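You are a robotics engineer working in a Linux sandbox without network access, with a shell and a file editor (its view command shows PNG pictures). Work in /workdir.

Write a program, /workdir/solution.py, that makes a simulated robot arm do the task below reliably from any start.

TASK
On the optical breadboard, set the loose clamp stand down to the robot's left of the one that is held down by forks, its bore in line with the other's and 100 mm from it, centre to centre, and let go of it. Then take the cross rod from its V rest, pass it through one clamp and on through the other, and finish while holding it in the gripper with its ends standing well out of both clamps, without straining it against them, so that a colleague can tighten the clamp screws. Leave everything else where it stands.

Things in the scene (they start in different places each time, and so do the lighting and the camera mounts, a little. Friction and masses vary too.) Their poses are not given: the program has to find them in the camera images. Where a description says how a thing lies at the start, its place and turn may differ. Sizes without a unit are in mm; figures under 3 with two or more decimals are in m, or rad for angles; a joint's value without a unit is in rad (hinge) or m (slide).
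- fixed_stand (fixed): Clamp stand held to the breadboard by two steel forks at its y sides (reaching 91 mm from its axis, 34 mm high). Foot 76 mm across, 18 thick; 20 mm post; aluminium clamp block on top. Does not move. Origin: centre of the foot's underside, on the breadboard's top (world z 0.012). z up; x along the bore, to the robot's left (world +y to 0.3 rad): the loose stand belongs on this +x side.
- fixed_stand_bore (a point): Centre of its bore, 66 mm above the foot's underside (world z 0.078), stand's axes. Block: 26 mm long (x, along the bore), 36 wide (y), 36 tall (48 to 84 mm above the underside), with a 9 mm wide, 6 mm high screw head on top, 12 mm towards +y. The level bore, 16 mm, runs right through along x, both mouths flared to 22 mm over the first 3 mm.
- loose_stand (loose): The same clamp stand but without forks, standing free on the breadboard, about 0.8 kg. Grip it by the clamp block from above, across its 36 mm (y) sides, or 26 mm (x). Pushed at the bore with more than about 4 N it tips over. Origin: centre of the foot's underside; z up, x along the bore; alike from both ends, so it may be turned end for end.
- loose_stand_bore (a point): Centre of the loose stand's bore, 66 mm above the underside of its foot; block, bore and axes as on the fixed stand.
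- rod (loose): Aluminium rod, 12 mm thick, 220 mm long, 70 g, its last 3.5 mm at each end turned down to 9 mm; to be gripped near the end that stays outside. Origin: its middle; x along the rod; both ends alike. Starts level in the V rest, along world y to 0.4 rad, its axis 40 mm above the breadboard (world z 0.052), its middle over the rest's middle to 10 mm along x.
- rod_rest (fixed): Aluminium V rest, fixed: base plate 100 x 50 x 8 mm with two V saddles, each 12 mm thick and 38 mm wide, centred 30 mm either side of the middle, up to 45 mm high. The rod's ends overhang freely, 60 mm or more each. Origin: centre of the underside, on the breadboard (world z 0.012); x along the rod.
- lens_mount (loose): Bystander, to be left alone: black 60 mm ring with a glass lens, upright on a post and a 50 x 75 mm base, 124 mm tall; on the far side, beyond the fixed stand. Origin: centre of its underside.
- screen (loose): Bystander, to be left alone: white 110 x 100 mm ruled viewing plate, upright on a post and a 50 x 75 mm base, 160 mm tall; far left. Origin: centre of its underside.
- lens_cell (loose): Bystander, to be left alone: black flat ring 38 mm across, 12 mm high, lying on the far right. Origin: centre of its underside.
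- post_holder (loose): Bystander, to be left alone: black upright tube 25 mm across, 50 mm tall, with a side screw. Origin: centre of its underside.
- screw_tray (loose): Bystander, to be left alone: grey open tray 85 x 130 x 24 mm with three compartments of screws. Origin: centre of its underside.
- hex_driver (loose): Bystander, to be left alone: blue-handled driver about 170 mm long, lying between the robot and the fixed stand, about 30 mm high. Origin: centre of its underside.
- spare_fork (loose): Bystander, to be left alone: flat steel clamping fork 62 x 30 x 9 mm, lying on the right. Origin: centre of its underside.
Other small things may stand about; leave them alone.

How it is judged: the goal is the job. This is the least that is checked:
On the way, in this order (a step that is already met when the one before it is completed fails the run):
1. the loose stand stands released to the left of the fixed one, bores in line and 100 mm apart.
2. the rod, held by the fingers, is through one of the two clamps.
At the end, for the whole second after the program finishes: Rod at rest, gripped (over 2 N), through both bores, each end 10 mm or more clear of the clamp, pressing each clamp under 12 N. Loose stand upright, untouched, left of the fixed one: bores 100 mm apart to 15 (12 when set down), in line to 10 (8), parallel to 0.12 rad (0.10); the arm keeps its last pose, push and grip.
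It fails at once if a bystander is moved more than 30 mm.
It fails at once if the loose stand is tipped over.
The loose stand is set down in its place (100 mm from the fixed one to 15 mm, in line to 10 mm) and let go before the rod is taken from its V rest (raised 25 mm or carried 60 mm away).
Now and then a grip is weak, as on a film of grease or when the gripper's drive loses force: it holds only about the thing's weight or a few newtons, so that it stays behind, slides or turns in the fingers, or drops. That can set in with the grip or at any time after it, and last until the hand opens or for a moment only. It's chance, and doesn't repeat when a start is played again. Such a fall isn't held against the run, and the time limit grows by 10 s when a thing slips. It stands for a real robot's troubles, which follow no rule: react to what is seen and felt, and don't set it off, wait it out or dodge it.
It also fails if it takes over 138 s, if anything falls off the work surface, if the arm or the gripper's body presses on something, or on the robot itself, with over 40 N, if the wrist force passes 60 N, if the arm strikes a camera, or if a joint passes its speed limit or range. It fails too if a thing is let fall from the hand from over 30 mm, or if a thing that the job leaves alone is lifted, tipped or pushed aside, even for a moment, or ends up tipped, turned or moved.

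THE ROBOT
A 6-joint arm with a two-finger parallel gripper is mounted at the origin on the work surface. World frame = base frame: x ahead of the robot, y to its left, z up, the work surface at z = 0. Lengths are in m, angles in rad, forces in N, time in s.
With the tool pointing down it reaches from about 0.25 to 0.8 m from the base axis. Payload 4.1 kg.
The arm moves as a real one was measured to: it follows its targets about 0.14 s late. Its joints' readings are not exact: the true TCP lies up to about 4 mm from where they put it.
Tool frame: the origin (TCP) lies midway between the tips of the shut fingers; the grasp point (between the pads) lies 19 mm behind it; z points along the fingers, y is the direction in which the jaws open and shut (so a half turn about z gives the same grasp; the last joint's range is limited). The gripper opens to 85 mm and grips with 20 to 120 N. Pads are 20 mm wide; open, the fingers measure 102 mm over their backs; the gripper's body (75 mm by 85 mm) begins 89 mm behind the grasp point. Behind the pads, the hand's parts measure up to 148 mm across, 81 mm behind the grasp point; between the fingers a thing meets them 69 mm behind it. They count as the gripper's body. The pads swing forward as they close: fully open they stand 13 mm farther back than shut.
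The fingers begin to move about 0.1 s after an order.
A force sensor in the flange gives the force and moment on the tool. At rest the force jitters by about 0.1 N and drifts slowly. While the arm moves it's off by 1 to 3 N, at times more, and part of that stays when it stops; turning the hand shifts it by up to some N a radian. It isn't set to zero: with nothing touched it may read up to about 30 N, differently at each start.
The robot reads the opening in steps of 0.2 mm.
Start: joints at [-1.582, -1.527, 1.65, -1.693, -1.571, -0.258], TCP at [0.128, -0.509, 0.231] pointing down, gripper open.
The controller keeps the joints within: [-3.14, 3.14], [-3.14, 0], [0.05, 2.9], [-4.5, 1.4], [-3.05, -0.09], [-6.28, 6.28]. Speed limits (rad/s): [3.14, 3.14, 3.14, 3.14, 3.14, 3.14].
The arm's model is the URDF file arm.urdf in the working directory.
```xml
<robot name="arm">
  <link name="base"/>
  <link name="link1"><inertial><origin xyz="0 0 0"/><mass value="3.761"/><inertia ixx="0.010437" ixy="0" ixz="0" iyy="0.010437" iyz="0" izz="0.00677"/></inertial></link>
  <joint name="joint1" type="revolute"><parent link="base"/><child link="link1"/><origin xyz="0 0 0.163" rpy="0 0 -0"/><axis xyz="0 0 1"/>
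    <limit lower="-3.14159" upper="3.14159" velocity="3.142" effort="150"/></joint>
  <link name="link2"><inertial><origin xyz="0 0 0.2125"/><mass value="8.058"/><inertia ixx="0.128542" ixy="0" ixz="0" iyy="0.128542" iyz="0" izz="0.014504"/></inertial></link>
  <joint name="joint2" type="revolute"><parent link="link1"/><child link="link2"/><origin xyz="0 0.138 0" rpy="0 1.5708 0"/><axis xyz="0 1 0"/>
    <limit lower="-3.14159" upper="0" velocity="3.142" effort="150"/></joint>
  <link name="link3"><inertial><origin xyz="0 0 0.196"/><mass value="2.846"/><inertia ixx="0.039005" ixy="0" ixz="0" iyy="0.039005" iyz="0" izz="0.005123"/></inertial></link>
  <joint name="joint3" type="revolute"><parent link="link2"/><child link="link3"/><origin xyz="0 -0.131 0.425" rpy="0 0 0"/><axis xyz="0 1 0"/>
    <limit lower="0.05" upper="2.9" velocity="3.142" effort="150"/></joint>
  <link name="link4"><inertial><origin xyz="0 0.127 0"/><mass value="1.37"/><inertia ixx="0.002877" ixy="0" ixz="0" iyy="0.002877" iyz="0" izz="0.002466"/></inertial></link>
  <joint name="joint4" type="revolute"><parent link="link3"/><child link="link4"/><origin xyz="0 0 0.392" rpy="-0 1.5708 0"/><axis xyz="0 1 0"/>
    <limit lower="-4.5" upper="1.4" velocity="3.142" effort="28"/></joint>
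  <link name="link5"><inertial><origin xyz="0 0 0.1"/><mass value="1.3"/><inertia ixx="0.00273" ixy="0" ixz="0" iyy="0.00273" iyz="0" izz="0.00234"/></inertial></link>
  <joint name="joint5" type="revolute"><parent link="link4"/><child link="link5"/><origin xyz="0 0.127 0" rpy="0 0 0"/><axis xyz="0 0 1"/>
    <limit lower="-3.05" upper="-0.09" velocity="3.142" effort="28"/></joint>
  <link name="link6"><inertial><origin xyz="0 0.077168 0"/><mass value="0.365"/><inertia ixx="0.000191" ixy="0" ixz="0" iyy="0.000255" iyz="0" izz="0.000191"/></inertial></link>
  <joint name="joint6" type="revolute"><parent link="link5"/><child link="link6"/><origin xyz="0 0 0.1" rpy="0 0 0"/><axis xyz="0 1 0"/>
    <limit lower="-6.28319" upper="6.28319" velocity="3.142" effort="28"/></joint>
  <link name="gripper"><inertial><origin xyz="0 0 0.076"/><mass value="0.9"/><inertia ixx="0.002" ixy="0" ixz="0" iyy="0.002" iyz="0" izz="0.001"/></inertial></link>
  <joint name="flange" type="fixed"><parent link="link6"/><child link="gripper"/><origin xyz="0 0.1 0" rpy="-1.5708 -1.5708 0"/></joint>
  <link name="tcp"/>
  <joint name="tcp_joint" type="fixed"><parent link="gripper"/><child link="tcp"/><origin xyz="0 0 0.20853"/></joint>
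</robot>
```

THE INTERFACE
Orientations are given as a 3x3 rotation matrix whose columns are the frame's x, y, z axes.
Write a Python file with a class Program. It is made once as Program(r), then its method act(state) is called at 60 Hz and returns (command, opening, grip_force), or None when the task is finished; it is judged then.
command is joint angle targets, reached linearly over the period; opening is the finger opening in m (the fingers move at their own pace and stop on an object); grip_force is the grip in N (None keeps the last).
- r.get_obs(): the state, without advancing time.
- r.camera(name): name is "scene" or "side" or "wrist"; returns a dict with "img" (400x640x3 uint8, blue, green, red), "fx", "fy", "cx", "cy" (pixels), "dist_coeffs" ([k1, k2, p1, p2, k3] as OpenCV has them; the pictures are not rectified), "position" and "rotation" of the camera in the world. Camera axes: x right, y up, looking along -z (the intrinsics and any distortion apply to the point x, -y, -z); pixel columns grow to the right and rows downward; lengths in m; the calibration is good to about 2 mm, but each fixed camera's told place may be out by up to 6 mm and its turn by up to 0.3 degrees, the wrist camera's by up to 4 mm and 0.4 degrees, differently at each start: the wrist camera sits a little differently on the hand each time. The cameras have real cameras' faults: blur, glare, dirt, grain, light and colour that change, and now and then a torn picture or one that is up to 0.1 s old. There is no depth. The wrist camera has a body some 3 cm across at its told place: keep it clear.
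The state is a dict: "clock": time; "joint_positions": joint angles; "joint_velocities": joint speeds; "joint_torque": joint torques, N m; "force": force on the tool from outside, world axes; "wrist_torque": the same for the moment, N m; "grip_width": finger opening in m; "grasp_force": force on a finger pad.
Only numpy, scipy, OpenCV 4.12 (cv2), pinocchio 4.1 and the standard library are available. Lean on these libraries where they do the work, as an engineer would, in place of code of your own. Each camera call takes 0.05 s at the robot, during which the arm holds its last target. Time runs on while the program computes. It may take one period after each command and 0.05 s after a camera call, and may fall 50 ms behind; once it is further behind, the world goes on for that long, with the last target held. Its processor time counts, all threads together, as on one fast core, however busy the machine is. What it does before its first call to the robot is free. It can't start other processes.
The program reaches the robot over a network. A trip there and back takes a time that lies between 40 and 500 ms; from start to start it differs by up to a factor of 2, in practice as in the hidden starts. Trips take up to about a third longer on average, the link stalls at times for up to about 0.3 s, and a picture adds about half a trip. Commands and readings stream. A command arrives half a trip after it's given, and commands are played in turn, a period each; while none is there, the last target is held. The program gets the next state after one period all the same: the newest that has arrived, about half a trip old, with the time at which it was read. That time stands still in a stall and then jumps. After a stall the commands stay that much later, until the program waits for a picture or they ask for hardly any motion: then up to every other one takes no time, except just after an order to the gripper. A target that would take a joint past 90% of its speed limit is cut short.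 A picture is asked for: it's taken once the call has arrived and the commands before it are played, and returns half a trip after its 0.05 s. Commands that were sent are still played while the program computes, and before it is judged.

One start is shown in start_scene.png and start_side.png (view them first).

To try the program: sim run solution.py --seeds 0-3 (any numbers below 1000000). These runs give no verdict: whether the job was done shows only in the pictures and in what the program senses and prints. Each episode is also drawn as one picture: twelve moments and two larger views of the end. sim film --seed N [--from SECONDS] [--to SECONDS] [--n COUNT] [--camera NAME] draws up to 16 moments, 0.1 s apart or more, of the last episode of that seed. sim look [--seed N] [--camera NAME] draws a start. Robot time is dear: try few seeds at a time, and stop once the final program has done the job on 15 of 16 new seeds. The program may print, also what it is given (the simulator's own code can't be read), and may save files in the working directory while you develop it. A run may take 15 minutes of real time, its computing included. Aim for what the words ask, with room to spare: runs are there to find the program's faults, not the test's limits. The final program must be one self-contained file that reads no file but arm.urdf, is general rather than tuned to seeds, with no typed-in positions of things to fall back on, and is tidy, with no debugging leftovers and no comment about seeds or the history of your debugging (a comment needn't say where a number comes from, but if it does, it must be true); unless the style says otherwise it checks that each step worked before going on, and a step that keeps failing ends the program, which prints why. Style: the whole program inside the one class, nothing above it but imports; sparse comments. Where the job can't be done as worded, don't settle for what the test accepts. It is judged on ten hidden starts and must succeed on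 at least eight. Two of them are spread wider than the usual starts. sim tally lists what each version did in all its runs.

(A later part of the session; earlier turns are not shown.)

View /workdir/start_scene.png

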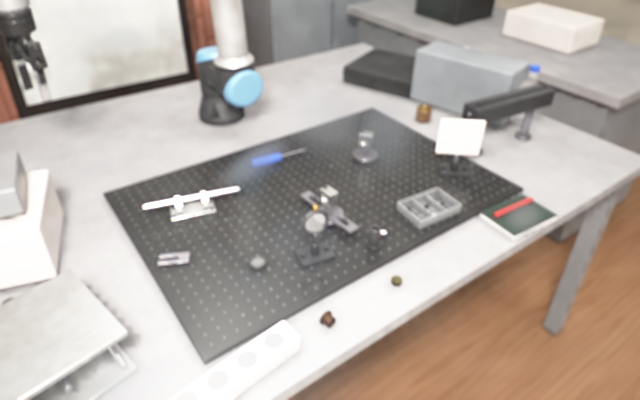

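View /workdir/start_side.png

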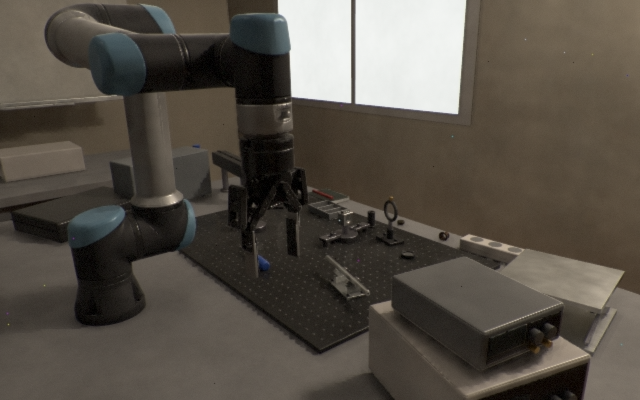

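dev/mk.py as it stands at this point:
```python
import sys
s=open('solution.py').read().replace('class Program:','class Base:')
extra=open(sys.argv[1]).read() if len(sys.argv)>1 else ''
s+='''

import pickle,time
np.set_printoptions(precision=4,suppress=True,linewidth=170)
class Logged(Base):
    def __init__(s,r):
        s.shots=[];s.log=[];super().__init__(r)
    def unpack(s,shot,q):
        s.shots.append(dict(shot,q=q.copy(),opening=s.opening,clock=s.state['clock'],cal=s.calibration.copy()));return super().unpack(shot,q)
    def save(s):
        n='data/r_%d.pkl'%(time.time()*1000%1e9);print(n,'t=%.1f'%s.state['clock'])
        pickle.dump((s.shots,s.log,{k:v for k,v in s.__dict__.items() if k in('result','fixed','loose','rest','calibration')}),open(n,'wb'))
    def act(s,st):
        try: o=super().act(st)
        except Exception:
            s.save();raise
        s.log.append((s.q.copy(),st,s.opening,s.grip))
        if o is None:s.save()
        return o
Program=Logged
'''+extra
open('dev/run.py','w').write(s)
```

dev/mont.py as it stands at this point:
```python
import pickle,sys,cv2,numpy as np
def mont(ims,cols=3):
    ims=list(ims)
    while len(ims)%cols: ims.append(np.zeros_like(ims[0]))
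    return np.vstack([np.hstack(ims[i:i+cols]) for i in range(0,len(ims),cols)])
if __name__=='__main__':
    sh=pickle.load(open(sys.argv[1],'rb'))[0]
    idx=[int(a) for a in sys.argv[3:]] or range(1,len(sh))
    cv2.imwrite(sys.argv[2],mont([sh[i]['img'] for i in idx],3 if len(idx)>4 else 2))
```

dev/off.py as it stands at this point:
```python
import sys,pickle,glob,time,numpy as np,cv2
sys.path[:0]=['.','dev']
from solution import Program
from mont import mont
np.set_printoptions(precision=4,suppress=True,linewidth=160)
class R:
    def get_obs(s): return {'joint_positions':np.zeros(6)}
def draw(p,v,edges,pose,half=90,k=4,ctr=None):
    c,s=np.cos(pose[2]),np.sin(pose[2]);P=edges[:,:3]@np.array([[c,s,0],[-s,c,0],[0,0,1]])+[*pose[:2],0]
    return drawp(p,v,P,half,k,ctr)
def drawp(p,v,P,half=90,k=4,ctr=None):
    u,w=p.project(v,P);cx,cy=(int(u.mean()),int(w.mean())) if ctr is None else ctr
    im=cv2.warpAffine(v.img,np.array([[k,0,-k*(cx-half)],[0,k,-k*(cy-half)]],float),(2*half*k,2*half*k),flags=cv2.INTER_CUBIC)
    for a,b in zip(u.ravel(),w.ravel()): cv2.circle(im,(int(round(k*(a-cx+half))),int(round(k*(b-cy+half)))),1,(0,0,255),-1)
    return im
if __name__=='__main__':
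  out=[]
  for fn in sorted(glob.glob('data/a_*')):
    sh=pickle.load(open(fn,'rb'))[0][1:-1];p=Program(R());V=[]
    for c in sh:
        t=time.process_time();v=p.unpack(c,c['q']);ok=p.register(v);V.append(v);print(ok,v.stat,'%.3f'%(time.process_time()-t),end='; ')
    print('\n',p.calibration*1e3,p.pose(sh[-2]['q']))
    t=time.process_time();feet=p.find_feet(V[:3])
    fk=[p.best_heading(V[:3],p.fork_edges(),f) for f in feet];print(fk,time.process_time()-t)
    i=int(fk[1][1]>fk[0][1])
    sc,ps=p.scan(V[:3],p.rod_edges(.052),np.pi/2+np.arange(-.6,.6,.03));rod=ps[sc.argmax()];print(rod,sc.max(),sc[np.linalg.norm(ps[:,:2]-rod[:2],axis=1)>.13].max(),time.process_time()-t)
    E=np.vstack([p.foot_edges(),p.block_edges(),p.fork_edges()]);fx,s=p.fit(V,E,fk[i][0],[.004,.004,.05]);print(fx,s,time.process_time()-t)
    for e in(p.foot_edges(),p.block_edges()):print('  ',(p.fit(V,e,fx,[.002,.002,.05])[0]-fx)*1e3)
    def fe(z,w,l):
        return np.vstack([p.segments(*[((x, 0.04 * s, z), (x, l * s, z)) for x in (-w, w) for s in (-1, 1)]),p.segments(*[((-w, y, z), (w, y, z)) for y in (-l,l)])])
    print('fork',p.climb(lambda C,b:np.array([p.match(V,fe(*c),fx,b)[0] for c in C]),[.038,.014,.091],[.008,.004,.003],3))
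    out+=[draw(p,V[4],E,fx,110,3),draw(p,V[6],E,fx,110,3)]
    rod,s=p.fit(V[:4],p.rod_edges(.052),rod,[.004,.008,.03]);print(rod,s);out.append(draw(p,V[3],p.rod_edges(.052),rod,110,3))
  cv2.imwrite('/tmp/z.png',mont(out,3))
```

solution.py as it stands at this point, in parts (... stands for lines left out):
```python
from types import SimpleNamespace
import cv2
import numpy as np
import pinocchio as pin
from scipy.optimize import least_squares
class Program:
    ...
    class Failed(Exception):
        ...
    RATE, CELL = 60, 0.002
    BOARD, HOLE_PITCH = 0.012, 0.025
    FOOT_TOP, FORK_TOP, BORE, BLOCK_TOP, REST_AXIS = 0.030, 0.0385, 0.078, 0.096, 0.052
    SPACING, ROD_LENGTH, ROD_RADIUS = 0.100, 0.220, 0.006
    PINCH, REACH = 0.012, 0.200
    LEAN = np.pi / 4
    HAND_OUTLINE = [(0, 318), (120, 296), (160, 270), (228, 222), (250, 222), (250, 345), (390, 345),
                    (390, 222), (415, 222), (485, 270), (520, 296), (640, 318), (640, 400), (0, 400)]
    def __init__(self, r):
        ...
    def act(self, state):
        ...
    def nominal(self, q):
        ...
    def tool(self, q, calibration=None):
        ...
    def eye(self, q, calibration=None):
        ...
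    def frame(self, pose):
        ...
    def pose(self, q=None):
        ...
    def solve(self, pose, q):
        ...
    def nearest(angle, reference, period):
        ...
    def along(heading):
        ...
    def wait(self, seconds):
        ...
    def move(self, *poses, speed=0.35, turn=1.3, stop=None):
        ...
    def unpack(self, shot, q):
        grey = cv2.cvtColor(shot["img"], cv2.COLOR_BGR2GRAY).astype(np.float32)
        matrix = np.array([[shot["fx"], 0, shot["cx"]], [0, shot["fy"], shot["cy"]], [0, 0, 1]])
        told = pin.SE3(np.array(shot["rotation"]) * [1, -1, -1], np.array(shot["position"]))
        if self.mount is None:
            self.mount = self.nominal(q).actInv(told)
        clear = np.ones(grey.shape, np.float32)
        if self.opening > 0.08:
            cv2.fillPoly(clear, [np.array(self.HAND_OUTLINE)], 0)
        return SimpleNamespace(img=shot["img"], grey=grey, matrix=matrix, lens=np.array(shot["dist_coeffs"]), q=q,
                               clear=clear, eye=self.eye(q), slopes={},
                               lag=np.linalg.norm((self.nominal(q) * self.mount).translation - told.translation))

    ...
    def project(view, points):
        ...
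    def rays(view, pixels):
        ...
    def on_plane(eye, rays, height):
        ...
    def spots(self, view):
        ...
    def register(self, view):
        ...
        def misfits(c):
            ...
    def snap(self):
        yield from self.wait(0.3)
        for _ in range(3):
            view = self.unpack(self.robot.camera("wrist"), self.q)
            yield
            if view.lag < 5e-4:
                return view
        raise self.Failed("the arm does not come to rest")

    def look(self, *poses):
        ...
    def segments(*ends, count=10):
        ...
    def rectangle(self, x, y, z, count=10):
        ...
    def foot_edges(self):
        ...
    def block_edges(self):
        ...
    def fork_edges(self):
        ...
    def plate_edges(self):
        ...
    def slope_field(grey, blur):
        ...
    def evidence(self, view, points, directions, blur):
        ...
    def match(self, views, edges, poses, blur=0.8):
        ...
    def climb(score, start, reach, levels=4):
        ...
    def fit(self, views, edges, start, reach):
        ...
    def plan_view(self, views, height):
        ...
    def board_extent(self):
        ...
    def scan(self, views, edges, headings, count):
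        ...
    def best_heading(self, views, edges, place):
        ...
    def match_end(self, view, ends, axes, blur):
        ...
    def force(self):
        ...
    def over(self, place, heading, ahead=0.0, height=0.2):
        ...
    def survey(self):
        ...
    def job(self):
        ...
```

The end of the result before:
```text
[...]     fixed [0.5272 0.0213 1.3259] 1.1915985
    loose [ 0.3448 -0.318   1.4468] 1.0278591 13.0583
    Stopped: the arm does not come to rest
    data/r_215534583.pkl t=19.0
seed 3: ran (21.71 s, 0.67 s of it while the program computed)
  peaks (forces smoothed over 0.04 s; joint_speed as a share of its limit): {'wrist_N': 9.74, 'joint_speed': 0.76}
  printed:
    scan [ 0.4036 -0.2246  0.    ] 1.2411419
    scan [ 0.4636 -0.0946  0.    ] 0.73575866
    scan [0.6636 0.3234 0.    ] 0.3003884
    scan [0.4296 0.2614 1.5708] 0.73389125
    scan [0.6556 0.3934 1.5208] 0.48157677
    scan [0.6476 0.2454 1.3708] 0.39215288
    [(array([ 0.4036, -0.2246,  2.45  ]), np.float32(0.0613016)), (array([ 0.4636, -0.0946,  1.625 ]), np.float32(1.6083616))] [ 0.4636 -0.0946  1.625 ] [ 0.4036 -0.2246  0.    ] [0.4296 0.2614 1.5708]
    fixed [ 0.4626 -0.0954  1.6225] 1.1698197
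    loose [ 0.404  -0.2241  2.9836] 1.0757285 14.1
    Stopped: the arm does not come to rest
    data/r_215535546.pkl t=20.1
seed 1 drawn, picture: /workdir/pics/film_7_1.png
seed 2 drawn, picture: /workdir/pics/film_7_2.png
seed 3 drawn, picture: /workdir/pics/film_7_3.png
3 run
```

```bash
cd /workdir; python3 - <<'E'
s=open('solution.py').read()
s=s.replace('''            view = self.unpack(self.robot.camera("wrist"), self.q)
            yield
            if view.lag < 5e-4:
                return view
''','''            shot = self.robot.camera("wrist")
            yield
            if np.abs(self.state["joint_velocities"]).max() < 0.01:
                return self.unpack(shot, np.array(self.state["joint_positions"]))
''')
s=s.replace('''slopes={},
                               lag=np.linalg.norm((self.nominal(q) * self.mount).translation - told.translation))''','slopes={})')
open('solution.py','w').write(s)
import pickle,numpy as np,sys,cv2
sys.path[:0]=['.','dev']
from off import *
sh,log,_=pickle.load(open('data/r_215539330.pkl','rb'));p=Program(R())
for q,st,o,g in log[-260::6]: print('%.2f'%st['clock'],o,p.pose(q)[2].round(4),(p.pose(st['joint_positions'])-p.pose(q))[:3]*1e3,abs(st['joint_velocities']).max().round(4),st['force'],st['wrist_torque'],st['grip_width'],round(st['grasp_force'],1))
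cv2.imwrite('/tmp/z.png',mont([c['img'] for c in sh[2:8]]))
E
python3 dev/mk.py; sim run dev/run.py --seeds 1-2
```

View /tmp/z.png

```text
14.60 0.085 0.1681 [5.2735 4.5534 3.54  ] 0.7758 [ 0.3157 -1.1554 -7.7571] [-0.1093  0.1186 -0.0235] 0.085008 0.0
15.41 0.065 0.1681 [-0.0139 -0.021   0.0168] 0.0007 [-0.014  -2.1674 -6.8061] [-0.0837  0.1073 -0.0273] 0.085008 0.0
15.48 0.065 0.1672 [-1.2811 -1.6156  0.9627] 0.0007 [-0.0158 -2.154  -6.7749] [-0.071   0.1048 -0.0399] 0.085008 0.0
15.62 0.065 0.1631 [-6.6054 -8.3366  4.9783] 0.0008 [ 0.0329 -2.1241 -6.7301] [-0.0818  0.0805 -0.0277] 0.085008 0.0
15.68 0.065 0.157 [-14.7495 -18.6269  11.1371] 0.0008 [-0.0731 -2.041  -6.7377] [-0.0787  0.079  -0.0319] 0.085008 0.0
15.81 0.065 0.1506 [-23.1761 -29.2746  17.5086] 0.0004 [ 0.0163 -1.943  -6.6327] [-0.0723  0.086  -0.0184] 0.085008 0.0
15.92 0.065 0.1441 [-31.4764 -39.7557  23.9995] 0.0012 [-0.0134 -1.9568 -6.6809] [-0.0743  0.0855 -0.0348] 0.085008 0.0
16.02 0.065 0.1354 [-37.4842 -47.3723  32.6381] 0.0111 [-0.2953 -2.5049 -6.5668] [-0.0934  0.104  -0.0256] 0.072772 0.0
16.11 0.065 0.1224 [-38.2216 -48.4673  44.8346] 0.0714 [-1.1393 -4.0769 -6.5159] [-0.1678  0.1532 -0.0454] 0.065044 0.0
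16.16 0.065 0.1075 [-36.5719 -46.5232  58.4994] 0.1221 [-0.858  -2.3287 -6.2636] [-0.1807  0.1479 -0.0429] 0.065044 0.0
16.29 0.065 0.0925 [-28.2836 -36.1899  67.248 ] 0.2195 [ 0.1434 -2.0998 -6.2718] [-0.0989  0.1183 -0.026 ] 0.065044 0.0
16.42 0.065 0.0787 [-18.2322 -23.5437  73.4053] 0.2403 [-0.3857 -2.6173 -6.4057] [-0.0954  0.0839 -0.0347] 0.065044 0.0
16.52 0.065 0.0713 [-10.1071 -13.3577  74.306 ] 0.2198 [-1.0333 -2.0982 -6.3156] [-0.0295  0.0576 -0.0276] 0.065044 0.0
16.62 0.065 0.0701 [-3.8315 -5.457  66.9447] 0.2492 [ 1.0862 -1.5696 -5.976 ] [ 0.0129  0.0268 -0.0201] 0.065044 0.0
16.69 0.065 0.0701 [-1.3086 -2.2704 58.2919] 0.3135 [ 1.2423 -2.6887 -5.915 ] [-0.0122  0.0312 -0.0372] 0.065044 0.0
16.82 0.065 0.0701 [-0.0298 -0.5225 40.8651] 0.3623 [-0.1925 -1.3569 -7.566 ] [-0.0788  0.0938 -0.0309] 0.065044 0.0
16.89 0.0 0.0701 [ 0.1193 -0.2633 29.8106] 0.3678 [ 0.8728 -2.8245 -6.6133] [-0.0772  0.0825 -0.0492] 0.065044 0.0
17.02 0.0 0.0701 [ 0.0237 -0.0595 12.6378] 0.2834 [ 0.4608 -2.758  -6.8334] [-0.0607  0.0791 -0.0518] 0.065044 0.0
17.12 0.0 0.0701 [-0.1266  0.0717  4.1405] 0.1345 [ 0.1003 -1.9947 -7.7009] [-0.1037  0.076  -0.0208] 0.065044 0.0
17.21 0.0 0.0701 [-0.0984  0.0588  1.1303] 0.0474 [-0.2746 -0.9886 -7.2126] [-0.0649  0.098  -0.0291] 0.065044 0.0
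17.29 0.0 0.0701 [-0.0516  0.0317  0.3162] 0.0157 [ 0.022  -2.0534 -6.5669] [-0.0636  0.0833 -0.0086] 0.065044 0.0
17.42 0.0 0.0701 [-0.0079  0.0069  0.0516] 0.0028 [ 0.0831 -1.8415 -6.751 ] [-0.0629  0.1034 -0.0238] 0.0644 0.0
17.52 0.0 0.0701 [-0.0023  0.0026  0.0155] 0.001 [ 0.3026 -1.9792 -6.7964] [-0.0627  0.0808 -0.0387] 0.050393 0.0
17.62 0.0 0.0701 [-0.0051  0.0047  0.0048] 0.0336 [-6.4795  3.0745 15.8773] [ 0.9819  1.5855 -0.2013] 0.03542 15.1
17.66 0.0 0.0701 [ 0.209  -0.1462  0.4454] 0.004 [-1.1147 -1.2399 -2.2558] [ 0.2171  0.4788 -0.0169] 0.033649000000000005 61.2
17.81 0.0 0.0701 [ 0.1931 -0.1465  0.4336] 0.0008 [-0.6716 -1.3872 -0.9188] [ 0.162   0.4496 -0.0314] 0.033649000000000005 61.4
17.92 0.0 0.0701 [ 0.1981 -0.1459  0.4348] 0.0006 [-0.4743 -1.2823 -1.0563] [ 0.1488  0.4477 -0.0209] 0.033649000000000005 61.4
18.00 0.0 0.0701 [ 0.1931 -0.1465  0.4336] 0.0006 [-0.6548 -1.2529 -0.9179] [ 0.145   0.4561 -0.0328] 0.033649000000000005 61.4
18.12 0.0 0.0701 [ 0.1931 -0.1465  0.4336] 0.0008 [-0.5557 -1.4261 -1.0526] [ 0.1572  0.4549 -0.0356] 0.033649000000000005 61.4
18.21 0.0 0.0701 [ 0.1912 -0.1366  0.4284] 0.0012 [-0.8029 -1.2973 -1.2519] [ 0.1716  0.4457 -0.0269] 0.033649000000000005 61.4
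18.29 0.0 0.0701 [ 0.1931 -0.1465  0.4336] 0.001 [-0.7109 -1.4553 -1.0992] [ 0.152   0.4462 -0.0365] 0.033649000000000005 61.4
19.14 0.0 0.0701 [ 0.1931 -0.1465  0.4336] 0.0007 [-0.5886 -1.4867 -0.9204] [ 0.1836  0.4469 -0.0397] 0.033649000000000005 61.4
19.23 0.0 0.071 [ 0.1938 -0.1386 -0.4786] 0.0007 [-0.67   -1.5453 -1.2195] [0.1564 0.447  0.0014] 0.033649000000000005 61.4
19.30 0.0 0.077 [ 0.1759 -0.1334 -6.4844] 0.0014 [-0.8097 -1.4924 -1.0417] [ 0.1514  0.4532 -0.021 ] 0.033649000000000005 61.4
19.46 0.0 0.0868 [  0.147   -0.1115 -16.2256] 0.0007 [-0.5748 -1.4505 -1.014 ] [ 0.1463  0.448  -0.0275] 0.033649000000000005 61.4
19.53 0.0 0.0968 [  0.1273  -0.0965 -26.2122] 0.0006 [-0.5631 -1.5058 -0.9784] [ 0.1694  0.4467 -0.0356] 0.033649000000000005 61.4
19.65 0.0 0.1068 [  0.103   -0.078  -36.2035] 0.0011 [-0.5747 -1.5007 -1.0992] [ 0.1512  0.4615 -0.0273] 0.033649000000000005 61.4
19.73 0.0 0.1167 [  0.0623  -0.0426 -46.0556] 0.0074 [ 0.44   -2.4356 -4.6378] [-0.112   0.0423 -0.0143] 0.033649000000000005 61.2
19.85 0.0 0.1237 [ -0.4861   0.3621 -52.6917] 0.068 [ -0.0951  -2.6228 -16.1293] [-0.0704  0.1402 -0.0366] 0.033649000000000005 60.3
19.96 0.0 0.1252 [ -0.7021   0.518  -49.5863] 0.1755 [  0.0314  -2.0225 -15.3935] [-0.1021  0.0987 -0.0461] 0.033649000000000005 60.4
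20.05 0.0 0.1252 [ -0.5764   0.4263 -41.9812] 0.2251 [ -1.0088  -2.5053 -15.6552] [-0.0862  0.0848 -0.0338] 0.033649000000000005 60.4
20.12 0.0 0.1252 [ -0.4929   0.3673 -34.8511] 0.2404 [ -0.4006  -1.361  -14.5539] [-0.095   0.0687 -0.0329] 0.033649000000000005 60.4
20.23 0.0 0.1252 [ -0.4233   0.3228 -24.9915] 0.2481 [ -0.076   -1.4696 -14.5318] [-0.1088  0.088  -0.0392] 0.033649000000000005 60.4
21.84 0.0 0.1252 [-0.3931  0.2998 -0.7562] 0.0006 [  0.1035  -3.4057 -14.1257] [-0.0784  0.0689 -0.0517] 0.033649000000000005 60.4
seed 1: stopped at 52.58 s: the force at the wrist passed 60 N (52.58 s, 0.58 s of it while the program computed)
  peaks (forces smoothed over 0.04 s; joint_speed as a share of its limit): {'wrist_N': 60.99, 'joint_speed': 0.7}
  printed:
    scan [ 0.5254 -0.2295  0.    ] 1.2560984
    scan [ 0.5574 -0.0075  0.    ] 0.7049603
    scan [0.4254 0.4065 0.    ] 0.2705971
    scan [0.4614 0.3385 1.5708] 0.76230294
    scan [0.7034 0.4065 1.1208] 0.48528308
    scan [ 0.5794 -0.3775  1.3708] 0.4702964
    [(array([ 0.5254, -0.2295,  0.875 ]), np.float32(0.057866674)), (array([ 0.5574, -0.0075,  1.85  ]), np.float32(1.6338516))] [ 0.5574 -0.0075  1.85  ] [ 0.5254 -0.2295  0.    ] [0.4614 0.3385 1.5708]
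    fixed [ 0.5566 -0.0075  1.8384] 1.2351513
    loose [ 0.5253 -0.2307  0.9073] 1.1126001 15.2083
    fixed [ 0.5564 -0.0074  1.8388] 1.0940524 loose [0.5309 0.0901 1.7816] 0.6934788 [ 0.0007  0.0012 -0.0569] 32.3167
    rest [0.4614 0.3395 1.6014] [0.4612 0.3455 0.052 ] 1.0476906
    -0.04 [-4.2631 -9.5242 -3.3315] 49.2917
    -0.02 [ -4.2951 -10.0474  -3.1714] 51.0083
seed 2: ran (57.47 s, 0.79 s of it while the program computed)
  peaks (forces smoothed over 0.04 s; joint_speed as a share of its limit): {'wrist_N': 21.61, 'joint_speed': 0.74}
  printed:
    scan [ 0.3451 -0.3186  0.    ] 1.1297729
    scan [0.5271 0.0214 0.    ] 0.69707024
    scan [ 0.6171 -0.4066  0.    ] 0.27607083
    scan [0.4411 0.2394 1.2708] 0.7352801
    scan [ 0.3271 -0.3346  1.4208] 0.59022605
    scan [ 0.3171 -0.4046  1.4208] 0.50251544
    [(array([ 0.3451, -0.3186,  1.1   ]), np.float32(0.041850284)), (array([0.5271, 0.0214, 1.325 ]), np.float32(1.8509763))] [0.5271 0.0214 1.325 ] [ 0.3451 -0.3186  0.    ] [0.4411 0.2394 1.2708]
    fixed [0.5272 0.0213 1.3255] 1.1959591
    loose [ 0.3447 -0.318   1.4493] 1.0361918 13.0583
    fixed [0.5271 0.0214 1.3275] 1.0996159 loose [0.553  0.1183 1.3266] 0.82407236 [ 0.0016 -0.      0.0011] 29.5083
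    rest [0.4413 0.2385 1.2917] [0.4423 0.2419 0.052 ] 1.2520895
    -0.04 [ -4.746   -4.0762 -22.7117] 43.5083
    -0.02 [ -5.0126  -3.5134 -22.4594] 44.9417
    0.01 [ -4.8167  -4.6197 -22.8439] 47.4583
    0.075 [ -4.8188  -3.3852 -22.8061] 50.0833
    0.105 [ -4.8853  -4.108  -22.8979] 53.1
    0.159 [ -4.6056  -3.9393 -22.8792] 55.925
    data/r_215664282.pkl t=55.9
seed 1 drawn, picture: /workdir/pics/film_9_1.png
seed 2 drawn, picture: /workdir/pics/film_9_2.png
2 run
```

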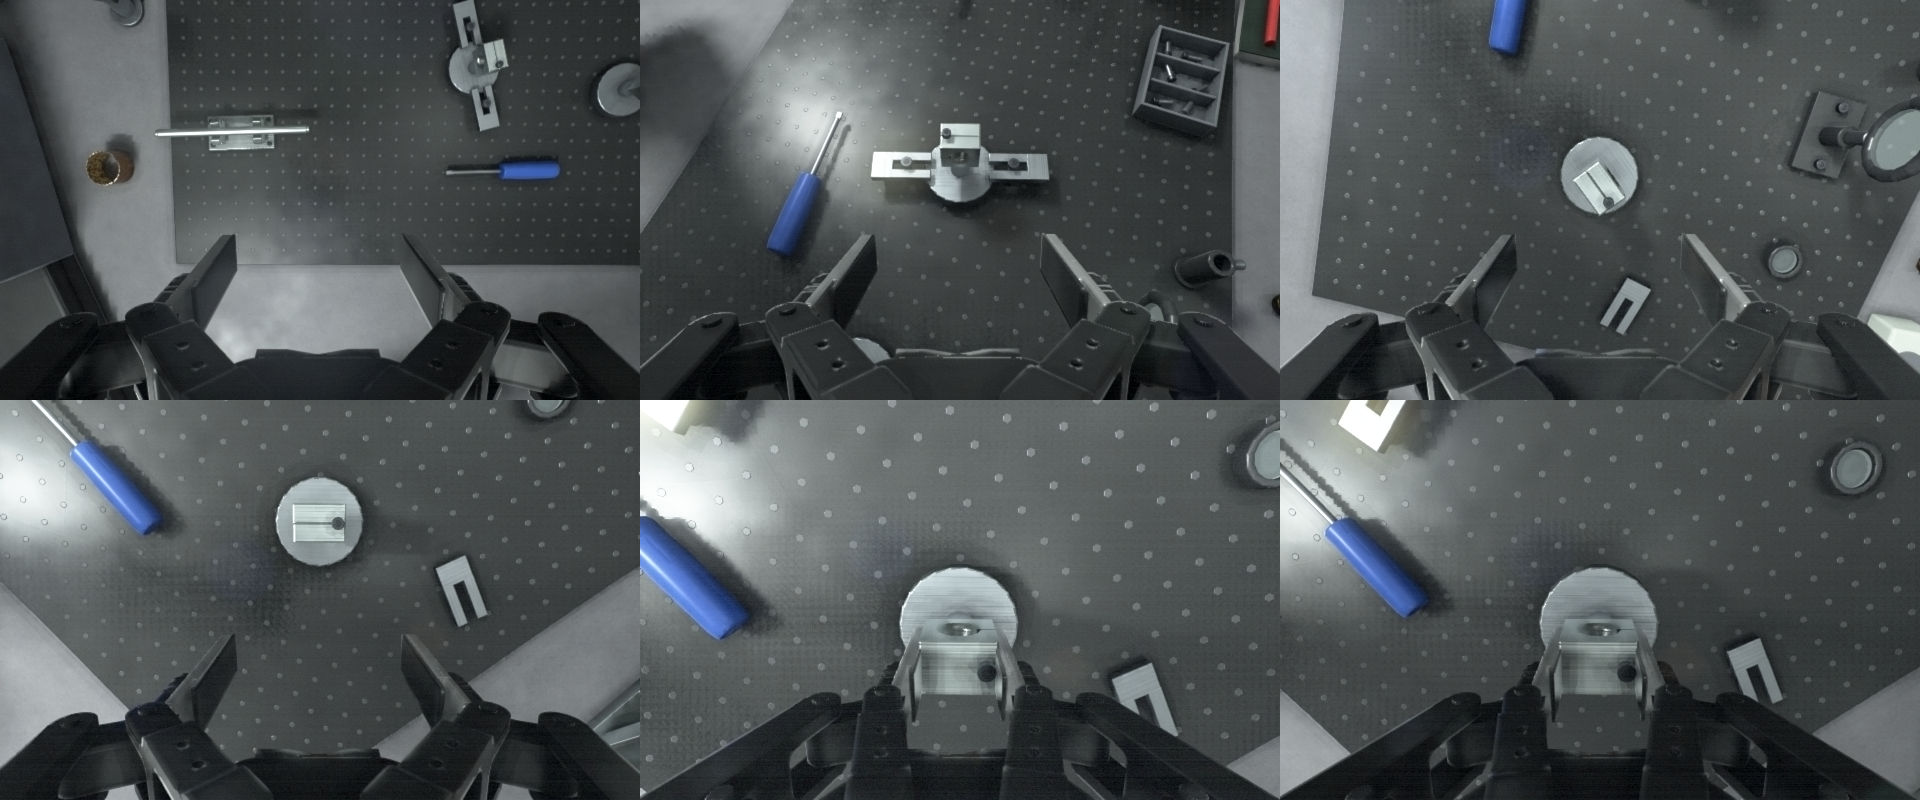

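View /workdir/pics/film_9_1.png

```bash
cd /workdir; python3 dev/mont.py data/r_215664282.pkl /tmp/z.png 8 9 10 11 12 13 14 15 16 17 18 19 20 21 22; sim film --seed 1 --from 34 --to 52.5 --n 16 --camera wrist
```

View /tmp/z.png

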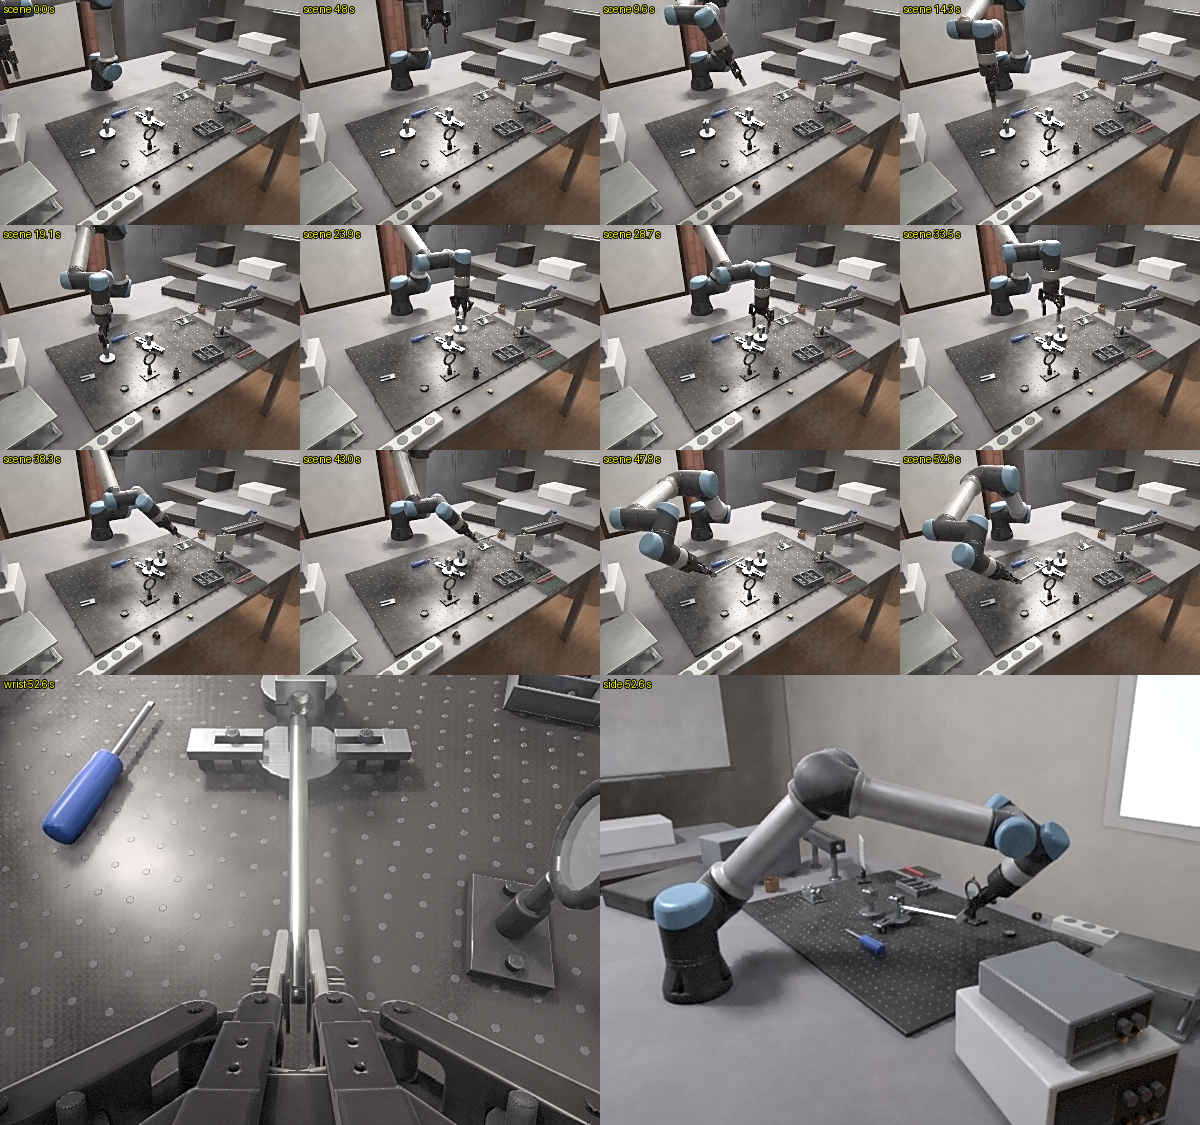

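```text
picture: /workdir/pics/part_0_1.png
```

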